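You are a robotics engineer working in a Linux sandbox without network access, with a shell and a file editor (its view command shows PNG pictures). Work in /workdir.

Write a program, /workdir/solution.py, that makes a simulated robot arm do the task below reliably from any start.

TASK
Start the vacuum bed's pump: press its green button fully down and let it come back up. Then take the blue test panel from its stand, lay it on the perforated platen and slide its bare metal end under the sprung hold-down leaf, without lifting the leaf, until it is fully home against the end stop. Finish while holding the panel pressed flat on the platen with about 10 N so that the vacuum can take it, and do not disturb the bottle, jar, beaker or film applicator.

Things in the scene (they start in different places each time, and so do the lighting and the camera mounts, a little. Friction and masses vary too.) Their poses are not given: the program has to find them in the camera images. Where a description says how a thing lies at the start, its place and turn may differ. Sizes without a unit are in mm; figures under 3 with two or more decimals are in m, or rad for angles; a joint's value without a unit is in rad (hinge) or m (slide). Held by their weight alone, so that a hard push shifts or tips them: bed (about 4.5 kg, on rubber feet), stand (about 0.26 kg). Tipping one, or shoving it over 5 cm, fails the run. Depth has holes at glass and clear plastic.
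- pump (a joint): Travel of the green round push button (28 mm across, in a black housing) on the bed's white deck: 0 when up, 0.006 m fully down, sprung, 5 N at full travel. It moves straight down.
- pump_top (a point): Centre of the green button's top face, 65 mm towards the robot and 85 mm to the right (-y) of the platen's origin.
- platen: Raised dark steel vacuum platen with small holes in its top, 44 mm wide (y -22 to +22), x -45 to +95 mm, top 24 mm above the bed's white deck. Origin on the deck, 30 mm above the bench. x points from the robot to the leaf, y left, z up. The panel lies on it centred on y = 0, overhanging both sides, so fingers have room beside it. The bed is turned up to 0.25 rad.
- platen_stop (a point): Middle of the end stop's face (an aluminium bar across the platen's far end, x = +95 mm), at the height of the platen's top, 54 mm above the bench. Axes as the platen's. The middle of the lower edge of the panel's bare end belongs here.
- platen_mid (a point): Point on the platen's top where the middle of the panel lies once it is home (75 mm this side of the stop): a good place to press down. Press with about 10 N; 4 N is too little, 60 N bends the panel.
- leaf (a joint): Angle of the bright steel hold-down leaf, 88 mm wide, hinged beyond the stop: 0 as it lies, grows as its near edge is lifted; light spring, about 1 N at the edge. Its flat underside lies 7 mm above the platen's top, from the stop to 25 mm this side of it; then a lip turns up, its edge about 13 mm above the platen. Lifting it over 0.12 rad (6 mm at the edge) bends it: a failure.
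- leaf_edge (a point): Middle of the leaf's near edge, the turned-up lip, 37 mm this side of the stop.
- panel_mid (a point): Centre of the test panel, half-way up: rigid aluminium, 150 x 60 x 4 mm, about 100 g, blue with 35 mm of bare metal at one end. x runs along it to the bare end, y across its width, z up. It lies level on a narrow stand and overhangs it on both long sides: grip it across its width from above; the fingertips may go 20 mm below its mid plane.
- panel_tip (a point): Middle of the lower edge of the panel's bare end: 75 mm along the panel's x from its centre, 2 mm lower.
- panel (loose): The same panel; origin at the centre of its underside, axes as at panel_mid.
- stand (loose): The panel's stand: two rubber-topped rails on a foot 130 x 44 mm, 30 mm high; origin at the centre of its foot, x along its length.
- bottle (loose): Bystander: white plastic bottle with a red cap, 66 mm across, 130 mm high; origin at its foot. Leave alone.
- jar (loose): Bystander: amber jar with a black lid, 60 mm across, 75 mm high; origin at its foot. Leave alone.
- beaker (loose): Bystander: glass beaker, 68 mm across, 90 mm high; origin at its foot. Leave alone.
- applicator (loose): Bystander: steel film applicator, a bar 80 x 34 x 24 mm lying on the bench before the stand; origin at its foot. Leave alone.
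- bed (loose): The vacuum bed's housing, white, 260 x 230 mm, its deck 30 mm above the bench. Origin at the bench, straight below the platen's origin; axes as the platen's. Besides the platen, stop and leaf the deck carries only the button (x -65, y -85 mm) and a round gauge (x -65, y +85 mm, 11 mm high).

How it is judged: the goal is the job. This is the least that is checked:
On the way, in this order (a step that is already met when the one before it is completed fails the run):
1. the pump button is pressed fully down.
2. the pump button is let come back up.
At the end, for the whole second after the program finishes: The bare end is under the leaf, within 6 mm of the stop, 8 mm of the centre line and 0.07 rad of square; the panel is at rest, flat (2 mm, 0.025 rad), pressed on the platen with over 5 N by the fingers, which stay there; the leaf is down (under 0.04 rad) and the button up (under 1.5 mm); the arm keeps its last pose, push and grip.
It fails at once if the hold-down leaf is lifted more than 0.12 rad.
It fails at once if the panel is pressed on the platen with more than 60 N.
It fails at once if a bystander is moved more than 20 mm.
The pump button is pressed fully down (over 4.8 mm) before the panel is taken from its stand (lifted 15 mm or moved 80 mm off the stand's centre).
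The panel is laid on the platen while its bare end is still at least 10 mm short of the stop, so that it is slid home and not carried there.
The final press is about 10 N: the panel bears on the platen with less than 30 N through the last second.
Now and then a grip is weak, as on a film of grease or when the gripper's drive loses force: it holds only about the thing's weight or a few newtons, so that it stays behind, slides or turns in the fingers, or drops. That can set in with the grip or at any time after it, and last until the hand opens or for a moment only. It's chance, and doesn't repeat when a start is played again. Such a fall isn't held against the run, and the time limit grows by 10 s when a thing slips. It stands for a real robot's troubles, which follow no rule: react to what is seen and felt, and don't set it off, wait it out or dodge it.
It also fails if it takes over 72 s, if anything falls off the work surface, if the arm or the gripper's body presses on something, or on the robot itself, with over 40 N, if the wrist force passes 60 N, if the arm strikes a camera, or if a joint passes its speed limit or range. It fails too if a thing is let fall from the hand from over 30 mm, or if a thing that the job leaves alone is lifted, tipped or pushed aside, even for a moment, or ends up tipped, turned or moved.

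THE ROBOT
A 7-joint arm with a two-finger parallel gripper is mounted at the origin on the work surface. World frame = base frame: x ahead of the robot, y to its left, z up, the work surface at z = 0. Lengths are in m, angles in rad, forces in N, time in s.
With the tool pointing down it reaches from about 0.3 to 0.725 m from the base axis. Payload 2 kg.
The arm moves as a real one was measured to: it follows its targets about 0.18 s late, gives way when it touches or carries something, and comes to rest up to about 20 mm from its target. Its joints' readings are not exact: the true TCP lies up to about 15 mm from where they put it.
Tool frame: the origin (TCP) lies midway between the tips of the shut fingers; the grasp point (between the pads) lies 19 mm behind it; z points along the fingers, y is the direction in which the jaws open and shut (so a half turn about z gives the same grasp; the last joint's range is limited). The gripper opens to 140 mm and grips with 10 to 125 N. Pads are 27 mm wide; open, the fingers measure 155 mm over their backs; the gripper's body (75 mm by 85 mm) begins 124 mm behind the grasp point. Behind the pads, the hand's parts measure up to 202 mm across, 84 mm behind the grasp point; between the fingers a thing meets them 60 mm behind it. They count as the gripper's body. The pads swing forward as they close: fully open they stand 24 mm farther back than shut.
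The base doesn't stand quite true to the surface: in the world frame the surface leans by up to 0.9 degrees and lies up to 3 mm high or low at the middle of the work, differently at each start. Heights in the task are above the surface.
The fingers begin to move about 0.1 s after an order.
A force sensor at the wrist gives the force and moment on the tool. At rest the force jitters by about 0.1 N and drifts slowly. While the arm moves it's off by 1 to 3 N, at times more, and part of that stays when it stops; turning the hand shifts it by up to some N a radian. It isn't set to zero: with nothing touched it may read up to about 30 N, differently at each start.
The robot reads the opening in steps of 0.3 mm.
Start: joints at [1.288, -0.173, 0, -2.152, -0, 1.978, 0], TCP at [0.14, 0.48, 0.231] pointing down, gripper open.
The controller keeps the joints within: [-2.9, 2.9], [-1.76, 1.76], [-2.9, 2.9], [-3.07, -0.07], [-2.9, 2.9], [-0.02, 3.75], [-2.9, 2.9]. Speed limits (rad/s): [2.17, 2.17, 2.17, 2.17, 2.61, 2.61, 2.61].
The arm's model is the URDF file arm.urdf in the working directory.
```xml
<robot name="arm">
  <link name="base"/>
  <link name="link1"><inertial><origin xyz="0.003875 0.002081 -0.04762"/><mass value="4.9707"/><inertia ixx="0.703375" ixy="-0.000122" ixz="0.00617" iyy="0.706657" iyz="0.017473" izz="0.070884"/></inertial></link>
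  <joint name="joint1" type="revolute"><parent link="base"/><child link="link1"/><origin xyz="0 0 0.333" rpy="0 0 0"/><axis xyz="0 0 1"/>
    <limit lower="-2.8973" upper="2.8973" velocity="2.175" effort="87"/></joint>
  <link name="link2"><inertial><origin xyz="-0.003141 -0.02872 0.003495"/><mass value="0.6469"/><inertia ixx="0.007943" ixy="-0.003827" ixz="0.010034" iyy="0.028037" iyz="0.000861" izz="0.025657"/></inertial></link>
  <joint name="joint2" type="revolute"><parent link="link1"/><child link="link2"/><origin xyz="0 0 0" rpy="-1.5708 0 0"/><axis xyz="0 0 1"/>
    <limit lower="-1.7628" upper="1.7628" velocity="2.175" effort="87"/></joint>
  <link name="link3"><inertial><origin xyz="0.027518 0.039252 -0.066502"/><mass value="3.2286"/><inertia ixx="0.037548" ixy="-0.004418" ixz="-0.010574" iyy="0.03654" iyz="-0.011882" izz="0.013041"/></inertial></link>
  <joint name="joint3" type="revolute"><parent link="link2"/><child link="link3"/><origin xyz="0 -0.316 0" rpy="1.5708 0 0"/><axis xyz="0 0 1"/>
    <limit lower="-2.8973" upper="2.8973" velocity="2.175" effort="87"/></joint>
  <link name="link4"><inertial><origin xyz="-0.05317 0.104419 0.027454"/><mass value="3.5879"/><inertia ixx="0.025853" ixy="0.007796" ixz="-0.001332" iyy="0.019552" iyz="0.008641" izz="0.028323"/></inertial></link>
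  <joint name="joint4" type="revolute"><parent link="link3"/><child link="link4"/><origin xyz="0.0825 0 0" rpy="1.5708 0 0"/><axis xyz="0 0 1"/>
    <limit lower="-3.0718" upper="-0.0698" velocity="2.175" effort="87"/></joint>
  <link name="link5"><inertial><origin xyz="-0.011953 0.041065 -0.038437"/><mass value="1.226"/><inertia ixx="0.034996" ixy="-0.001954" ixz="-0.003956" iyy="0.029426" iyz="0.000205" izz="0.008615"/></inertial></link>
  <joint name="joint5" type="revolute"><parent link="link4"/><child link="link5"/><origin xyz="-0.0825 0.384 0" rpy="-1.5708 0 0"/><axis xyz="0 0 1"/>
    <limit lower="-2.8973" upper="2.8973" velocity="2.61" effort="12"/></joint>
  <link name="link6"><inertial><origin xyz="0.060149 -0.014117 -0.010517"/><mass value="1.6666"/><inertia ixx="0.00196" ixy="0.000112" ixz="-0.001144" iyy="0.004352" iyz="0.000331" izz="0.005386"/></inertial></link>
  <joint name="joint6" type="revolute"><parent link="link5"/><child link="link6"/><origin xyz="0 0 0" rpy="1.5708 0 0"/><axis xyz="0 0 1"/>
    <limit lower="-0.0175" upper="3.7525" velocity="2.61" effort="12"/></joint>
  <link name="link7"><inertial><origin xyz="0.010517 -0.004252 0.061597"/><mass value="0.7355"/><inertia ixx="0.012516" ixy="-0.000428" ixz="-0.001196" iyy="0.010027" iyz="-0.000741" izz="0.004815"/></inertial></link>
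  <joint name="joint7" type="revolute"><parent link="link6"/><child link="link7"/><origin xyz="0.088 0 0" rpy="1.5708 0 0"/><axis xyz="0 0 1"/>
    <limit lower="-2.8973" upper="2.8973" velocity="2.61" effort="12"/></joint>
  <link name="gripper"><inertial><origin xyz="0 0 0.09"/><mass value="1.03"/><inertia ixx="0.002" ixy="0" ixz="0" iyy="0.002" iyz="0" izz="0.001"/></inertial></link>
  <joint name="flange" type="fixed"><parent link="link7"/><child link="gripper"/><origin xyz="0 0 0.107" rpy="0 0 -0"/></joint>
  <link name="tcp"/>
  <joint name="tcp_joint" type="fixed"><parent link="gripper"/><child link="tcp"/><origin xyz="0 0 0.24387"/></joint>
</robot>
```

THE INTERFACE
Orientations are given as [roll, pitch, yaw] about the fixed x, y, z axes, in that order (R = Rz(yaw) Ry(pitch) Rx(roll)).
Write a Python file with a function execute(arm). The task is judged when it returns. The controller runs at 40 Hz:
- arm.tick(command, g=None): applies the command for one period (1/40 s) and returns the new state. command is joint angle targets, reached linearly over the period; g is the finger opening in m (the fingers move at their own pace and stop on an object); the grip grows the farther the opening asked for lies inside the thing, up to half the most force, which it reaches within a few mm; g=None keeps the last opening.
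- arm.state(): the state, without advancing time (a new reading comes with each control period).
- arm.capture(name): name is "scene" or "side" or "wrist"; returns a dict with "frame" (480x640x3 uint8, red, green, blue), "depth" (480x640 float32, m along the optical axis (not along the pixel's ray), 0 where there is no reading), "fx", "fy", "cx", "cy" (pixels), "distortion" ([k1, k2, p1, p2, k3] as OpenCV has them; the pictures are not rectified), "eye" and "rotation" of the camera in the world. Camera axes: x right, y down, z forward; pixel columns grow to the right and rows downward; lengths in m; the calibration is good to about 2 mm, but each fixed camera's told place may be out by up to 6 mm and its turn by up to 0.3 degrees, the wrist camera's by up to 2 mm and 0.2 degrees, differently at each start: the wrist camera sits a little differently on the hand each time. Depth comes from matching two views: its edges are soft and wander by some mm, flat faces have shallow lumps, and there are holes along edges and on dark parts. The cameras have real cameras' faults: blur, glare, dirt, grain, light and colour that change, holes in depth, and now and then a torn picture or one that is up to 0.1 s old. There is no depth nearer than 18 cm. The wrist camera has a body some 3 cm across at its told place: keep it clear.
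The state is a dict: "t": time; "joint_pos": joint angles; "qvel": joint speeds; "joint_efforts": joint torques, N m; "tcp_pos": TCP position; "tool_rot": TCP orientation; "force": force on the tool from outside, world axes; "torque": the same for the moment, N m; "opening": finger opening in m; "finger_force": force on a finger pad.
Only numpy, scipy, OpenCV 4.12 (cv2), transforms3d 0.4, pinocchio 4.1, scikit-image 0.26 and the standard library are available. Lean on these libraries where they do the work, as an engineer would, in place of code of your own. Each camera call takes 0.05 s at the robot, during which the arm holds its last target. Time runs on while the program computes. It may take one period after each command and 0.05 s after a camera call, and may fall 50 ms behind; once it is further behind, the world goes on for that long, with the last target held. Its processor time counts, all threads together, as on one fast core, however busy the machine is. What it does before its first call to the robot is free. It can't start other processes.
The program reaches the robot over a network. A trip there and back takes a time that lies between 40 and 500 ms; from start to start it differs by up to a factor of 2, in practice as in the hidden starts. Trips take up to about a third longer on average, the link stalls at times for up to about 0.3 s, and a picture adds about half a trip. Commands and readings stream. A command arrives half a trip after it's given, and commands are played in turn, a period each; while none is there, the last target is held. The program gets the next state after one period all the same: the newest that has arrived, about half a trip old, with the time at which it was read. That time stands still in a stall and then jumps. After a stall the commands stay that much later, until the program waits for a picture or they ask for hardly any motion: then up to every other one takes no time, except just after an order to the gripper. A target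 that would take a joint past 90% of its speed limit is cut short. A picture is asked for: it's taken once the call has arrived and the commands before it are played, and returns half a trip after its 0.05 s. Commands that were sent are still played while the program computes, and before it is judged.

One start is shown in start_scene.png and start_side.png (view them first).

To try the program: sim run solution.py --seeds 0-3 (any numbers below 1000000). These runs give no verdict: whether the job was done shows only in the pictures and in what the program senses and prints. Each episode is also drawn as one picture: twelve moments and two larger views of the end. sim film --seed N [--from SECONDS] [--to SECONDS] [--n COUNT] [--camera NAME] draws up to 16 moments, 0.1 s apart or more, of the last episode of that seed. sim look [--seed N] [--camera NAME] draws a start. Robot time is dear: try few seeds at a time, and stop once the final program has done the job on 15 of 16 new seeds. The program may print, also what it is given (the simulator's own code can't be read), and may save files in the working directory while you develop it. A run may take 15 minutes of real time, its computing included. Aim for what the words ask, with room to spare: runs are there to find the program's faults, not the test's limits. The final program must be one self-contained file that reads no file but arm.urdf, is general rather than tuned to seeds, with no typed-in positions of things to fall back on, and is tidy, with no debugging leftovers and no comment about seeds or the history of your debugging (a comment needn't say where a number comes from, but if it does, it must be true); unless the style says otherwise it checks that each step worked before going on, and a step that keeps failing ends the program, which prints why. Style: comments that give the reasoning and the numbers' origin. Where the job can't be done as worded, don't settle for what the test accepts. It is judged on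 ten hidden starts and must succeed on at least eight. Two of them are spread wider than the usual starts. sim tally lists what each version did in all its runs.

View /workdir/start_scene.png

View /workdir/start_side.png

```bash
cd /workdir; ls -la; sim --help; nproc; python3 -c "import matplotlib; print(matplotlib.__version__)"
```

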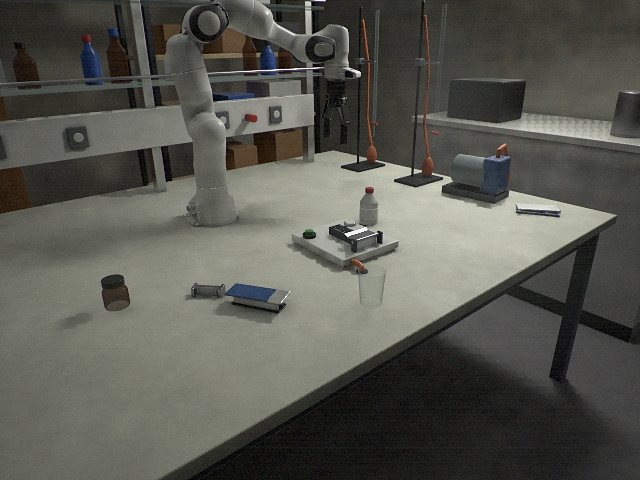

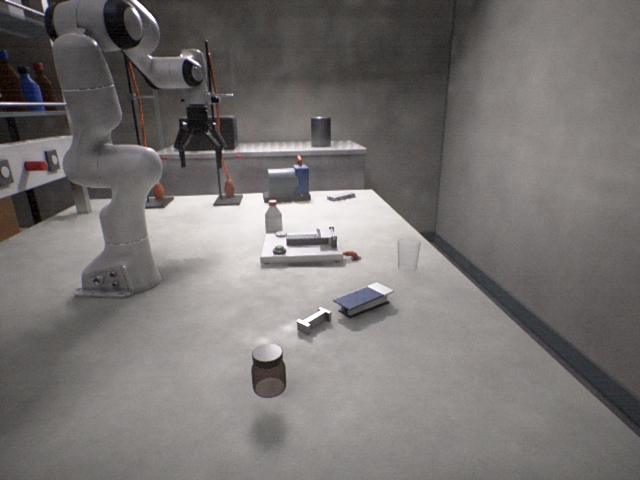

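```text
total 920
drwxr-xr-x  3 agent agent   4096 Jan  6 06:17 .
drwxr-xr-x 23 root  root    4096 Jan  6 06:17 ..
-rw-r--r--  1 agent agent   3564 Jan  1  1970 arm.urdf
drwxr-xr-x  2 agent agent   4096 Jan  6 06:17 pics
-rw-r--r--  1 agent agent 515195 Jan  1  1970 start_scene.png
-rw-r--r--  1 agent agent 409384 Jan  1  1970 start_side.png
usage: sim [-h] {run,look,film,tally} ...

positional arguments:
  {run,look,film,tally}

options:
  -h, --help            show this help message and exit
4
Traceback (most recent call last):
  File "<string>", line 1, in <module>
    import matplotlib; print(matplotlib.__version__)
    ^^^^^^^^^^^^^^^^^
ModuleNotFoundError: No module named 'matplotlib'
```

```bash
cd /workdir; sim run --help; sim look --help; sim film --help; sim tally; ls pics; for s in 1 2 3; do sim look --seed $s; done; sim look --seed 1 --camera wrist
```

```text
usage: sim run [-h] [--seeds SEEDS] [--film] program

positional arguments:
  program

options:
  -h, --help     show this help message and exit
  --seeds SEEDS
  --film
usage: sim look [-h] [--seed SEED] [--camera CAMERA]

options:
  -h, --help       show this help message and exit
  --seed SEED
  --camera CAMERA
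usage: sim film [-h] [--seed SEED] [--from START] [--to STOP] [--n N]
                [--camera CAMERA]

options:
  -h, --help       show this help message and exit
  --seed SEED
  --from START
  --to STOP
  --n N
  --camera CAMERA
no runs yet
picture: /workdir/pics/look_1.png
picture: /workdir/pics/look_2.png
picture: /workdir/pics/look_3.png
picture: /workdir/pics/look_4.png
```

View /workdir/pics/look_1.png

View /workdir/pics/look_2.png

View /workdir/pics/look_3.png

View /workdir/pics/look_4.png

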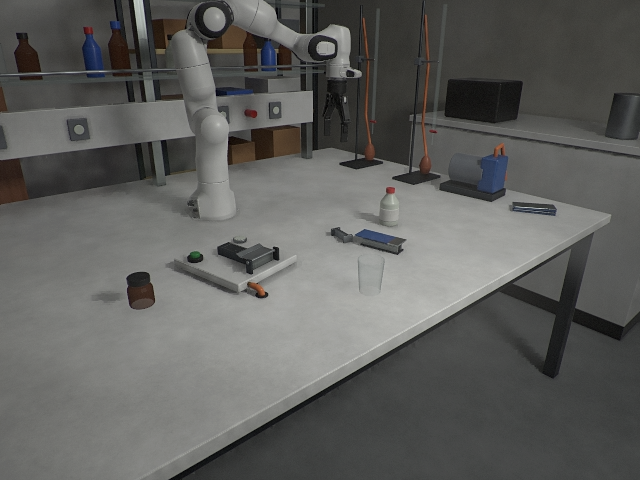

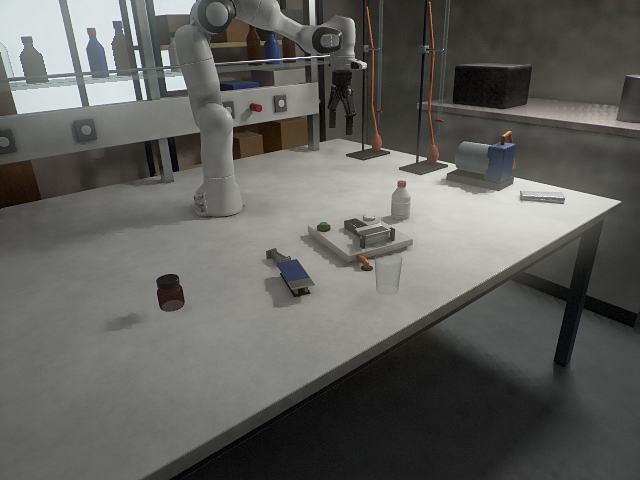

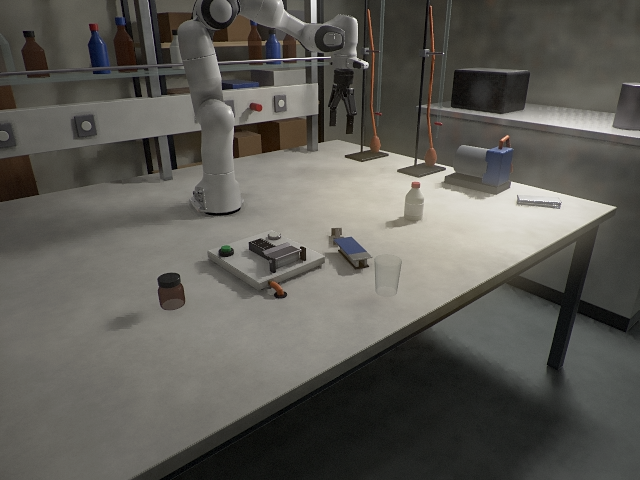

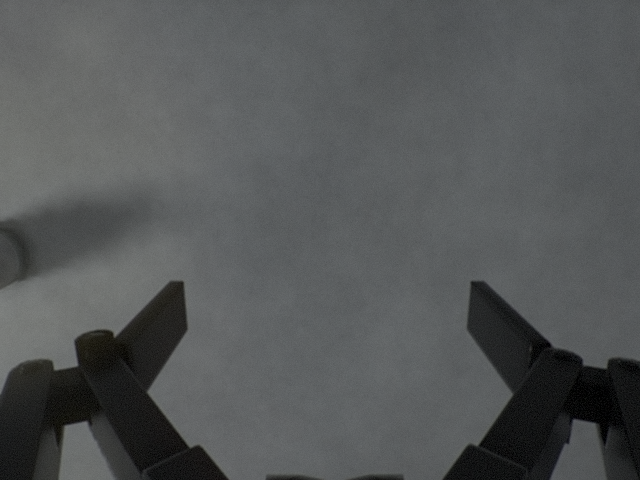

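```bash
mkdir -p /workdir/dev /workdir/data; cd /workdir; cat > dev/ex1.py <<'E'
import numpy as np, pinocchio as pin, pickle, time, os
M=pin.buildModelFromUrdf("arm.urdf"); D=M.createData(); F=M.getFrameId("tcp")
def fk(q):
    pin.framesForwardKinematics(M,D,np.asarray(q,float)); T=D.oMf[F]; return T.translation.copy(),T.rotation.copy()
def ik(p,R,q):
    q=np.array(q,float)
    for i in range(60):
        pc,Rc=fk(q); e=np.r_[p-pc,pin.log3(R@Rc.T)]
        if np.linalg.norm(e)<1e-6: break
        J=pin.computeFrameJacobian(M,D,q,F,pin.LOCAL_WORLD_ALIGNED); J[:,2]=0
        d=np.linalg.lstsq(J,e,rcond=None)[0]; q+=d*min(1,0.3/np.abs(d).max())
    return q
def down(y):
    c,s=np.cos(y),np.sin(y); return np.array([[c,s,0],[s,-c,0],[0,0,-1.]])
def execute(arm):
    log=[];caps=[]
    s=arm.state(); print(s)
    q=np.array(s["joint_pos"]); print(fk(q))
    def cap(n):
        t=arm.state()["t"]; c=arm.capture(n); c["name"]=n; c["state"]=arm.state(); caps.append(c); print(n,t,arm.state()["t"],c["eye"])
    def tick(qq,g=None):
        s=arm.tick(qq,g); log.append((qq.copy(),s)); return s
    def go(p,y,T,g=None,w=30):
        nonlocal q
        q1=ik(np.array(p),down(y),q); n=int(T*40)
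        for i in range(1,n+1):
            u=i/n; tick(q+(q1-q)*(10*u**3-15*u**4+6*u**5),g)
        q=q1
        for i in range(w): s=tick(q,g)
        print(p,np.array(s["tcp_pos"])-p,s["force"],s["opening"],s["t"])
    cap("scene");cap("side");cap("wrist")
    go([.14,.48,.33],1.288,1)
    go([.45,.15,.33],0,2);cap("wrist")
    go([.45,-.15,.33],0,1.5);cap("wrist")
    go([.48,-.25,.18],0,1.5);cap("wrist")
    go([.48,.1,.18],0,1.5,0.06);cap("wrist")
    go([.48,.1,.18],0,0.5,0.0);cap("wrist");cap("scene");cap("side")
    for d in [[.002,0,0],[.004,0,0],[.008,0,0],[0,0,0],[0,.004,0],[0,-.004,0],[0,0,.004],[0,0,-.004]]:
        go(np.array([.48,.1,.18])+d,0,.3,w=25)
    n=len([f for f in os.listdir("data") if f.startswith("ex1")])
    pickle.dump((log,caps),open("data/ex1_%d.pkl"%n,"wb"))
E
time sim run dev/ex1.py --seeds 0; ls data
```

```text
seed 0: ran (23.28 s)
  peaks (forces smoothed over 0.04 s; joint_speed as a share of its limit): {'wrist_N': 2.13, 'joint_speed': 0.42}
  printed:
    {'t': 0.0, 'joint_pos': array([ 1.28799562e+00, -1.67883865e-01,  8.49188863e-06, -2.15113904e+00,
           -8.35209616e-08,  1.97847641e+00,  8.37990517e-06]), 'qvel': array([-6.59415485e-04, -2.35298081e-04, -6.78685748e-04, -7.84643230e-06,
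            2.41597389e-04,  1.11450580e-03,  1.44873122e-04]), 'joint_efforts': array([ -0.06770474, -26.5884499 ,  -0.27832172,  24.21034189,
             0.64586884,   2.60511816,  -0.05050091]), 'tcp_pos': array([0.13944338, 0.47987888, 0.22871006]), 'tool_rot': array([3.14159112, 0.00477877, 1.28799564]), 'force': array([  4.89475877,   9.55797129, -16.01918563]), 'torque': array([ 0.25484627, -0.31217866, -0.11081881]), 'finger_force': 0.0, 'opening': 0.13987999999999998}
    (array([0.13943896, 0.47988015, 0.22870606]), array([[ 2.79041796e-01,  9.60278024e-01, -1.33896768e-03],
           [ 9.60267067e-01, -2.79045008e-01, -4.58733792e-03],
           [-4.77875204e-03, -5.70755621e-06, -9.99988582e-01]]))
    scene 0.0 0.1417 [ 1.48662132 -0.74823118  0.61153281]
    side 0.1417 0.3833 [ 0.42562056 -1.05019883  0.43700658]
    wrist 0.3833 0.5667 [0.12037995 0.39767952 0.45392492]
    [0.14, 0.48, 0.33] [ 0.00102054  0.00529303 -0.00630194] [  4.94231663   9.70731511 -16.1625324 ] 0.13987999999999998 2.3167
    [0.45, 0.15, 0.33] [ 0.01071412  0.00281206 -0.00410882] [  5.70135269   8.51242551 -15.9604035 ] 0.13987999999999998 5.05
    wrist 5.05 5.25 [0.3746327  0.14528295 0.55033733]
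    [0.45, -0.15, 0.33] [ 0.01053931 -0.00310744 -0.00420814] [  5.9666347    8.44258013 -16.06897165] 0.13987999999999998 7.5167
    wrist 7.5167 7.7083 [ 0.37382545 -0.15687345  0.55008955]
    [0.48, -0.25, 0.18] [-0.00247652  0.00196973 -0.00360059] [  5.66425309   8.34309376 -16.17779067] 0.13987999999999998 9.9667
    wrist 9.9667 10.1917 [ 0.39654155 -0.25362982  0.40279552]
    [0.48, 0.1, 0.18] [ 2.52171550e-04 -8.34203709e-06 -4.62311588e-03] [  5.83314914   8.62323304 -16.0437641 ] 0.059987 12.4333
    wrist 12.4333 12.6417 [0.40075478 0.09505332 0.40231439]
    [0.48, 0.1, 0.18] [ 2.62966515e-04 -2.92055964e-06 -4.62144046e-03] [  6.01919664   8.56461742 -16.21343719] 0.0 13.8917
    wrist 13.8917 14.0667 [0.4007567  0.09505373 0.4023082 ]
    scene 14.0667 14.2667 [ 1.48662132 -0.74823118  0.61153281]
    side 14.2667 14.4667 [ 0.42562056 -1.05019883  0.43700658]
    [0.482 0.1   0.18 ] [-1.20222813e-03  4.33588352e-05 -4.49765517e-03] [  5.95414922   8.39421582 -15.90420761] 0.0 15.4083
    [0.484 0.1   0.18 ] [-2.62625551e-03 -8.78674886e-05 -4.37750932e-03] [  5.75176901   8.51502409 -15.99158   ] 0.0 16.325
    [0.488 0.1   0.18 ] [-0.00549629 -0.00034648 -0.00413551] [  6.00063044   8.53022505 -15.99469569] 0.0 17.2417
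    [0.48 0.1  0.18] [ 0.0016872  -0.00051259 -0.00491758] [  5.99696674   8.46323178 -16.06410148] 0.0 18.1833
    [0.48  0.104 0.18 ] [ 0.0011945  -0.00216534 -0.00492039] [  6.09633965   8.37449558 -16.09144357] 0.0 19.1
    [0.48  0.096 0.18 ] [ 0.00146553  0.00247786 -0.0053096 ] [  5.92288025   8.61725137 -16.05486208] 0.0 20.0167
    [0.48  0.1   0.184] [ 0.00244509 -0.00131632 -0.00616857] [  5.9710954    8.6599284  -15.91714344] 0.0 20.95
    [0.48  0.1   0.176] [-0.00128374 -0.00207869 -0.00289671] [  5.95866383   8.40662939 -16.35049128] 0.0 21.875
seed 0 drawn, picture: /workdir/pics/film_1_0.png
1 run
ex1_0.pkl

real	1m33.429s
user	0m0.090s
sys	0m0.019s
```

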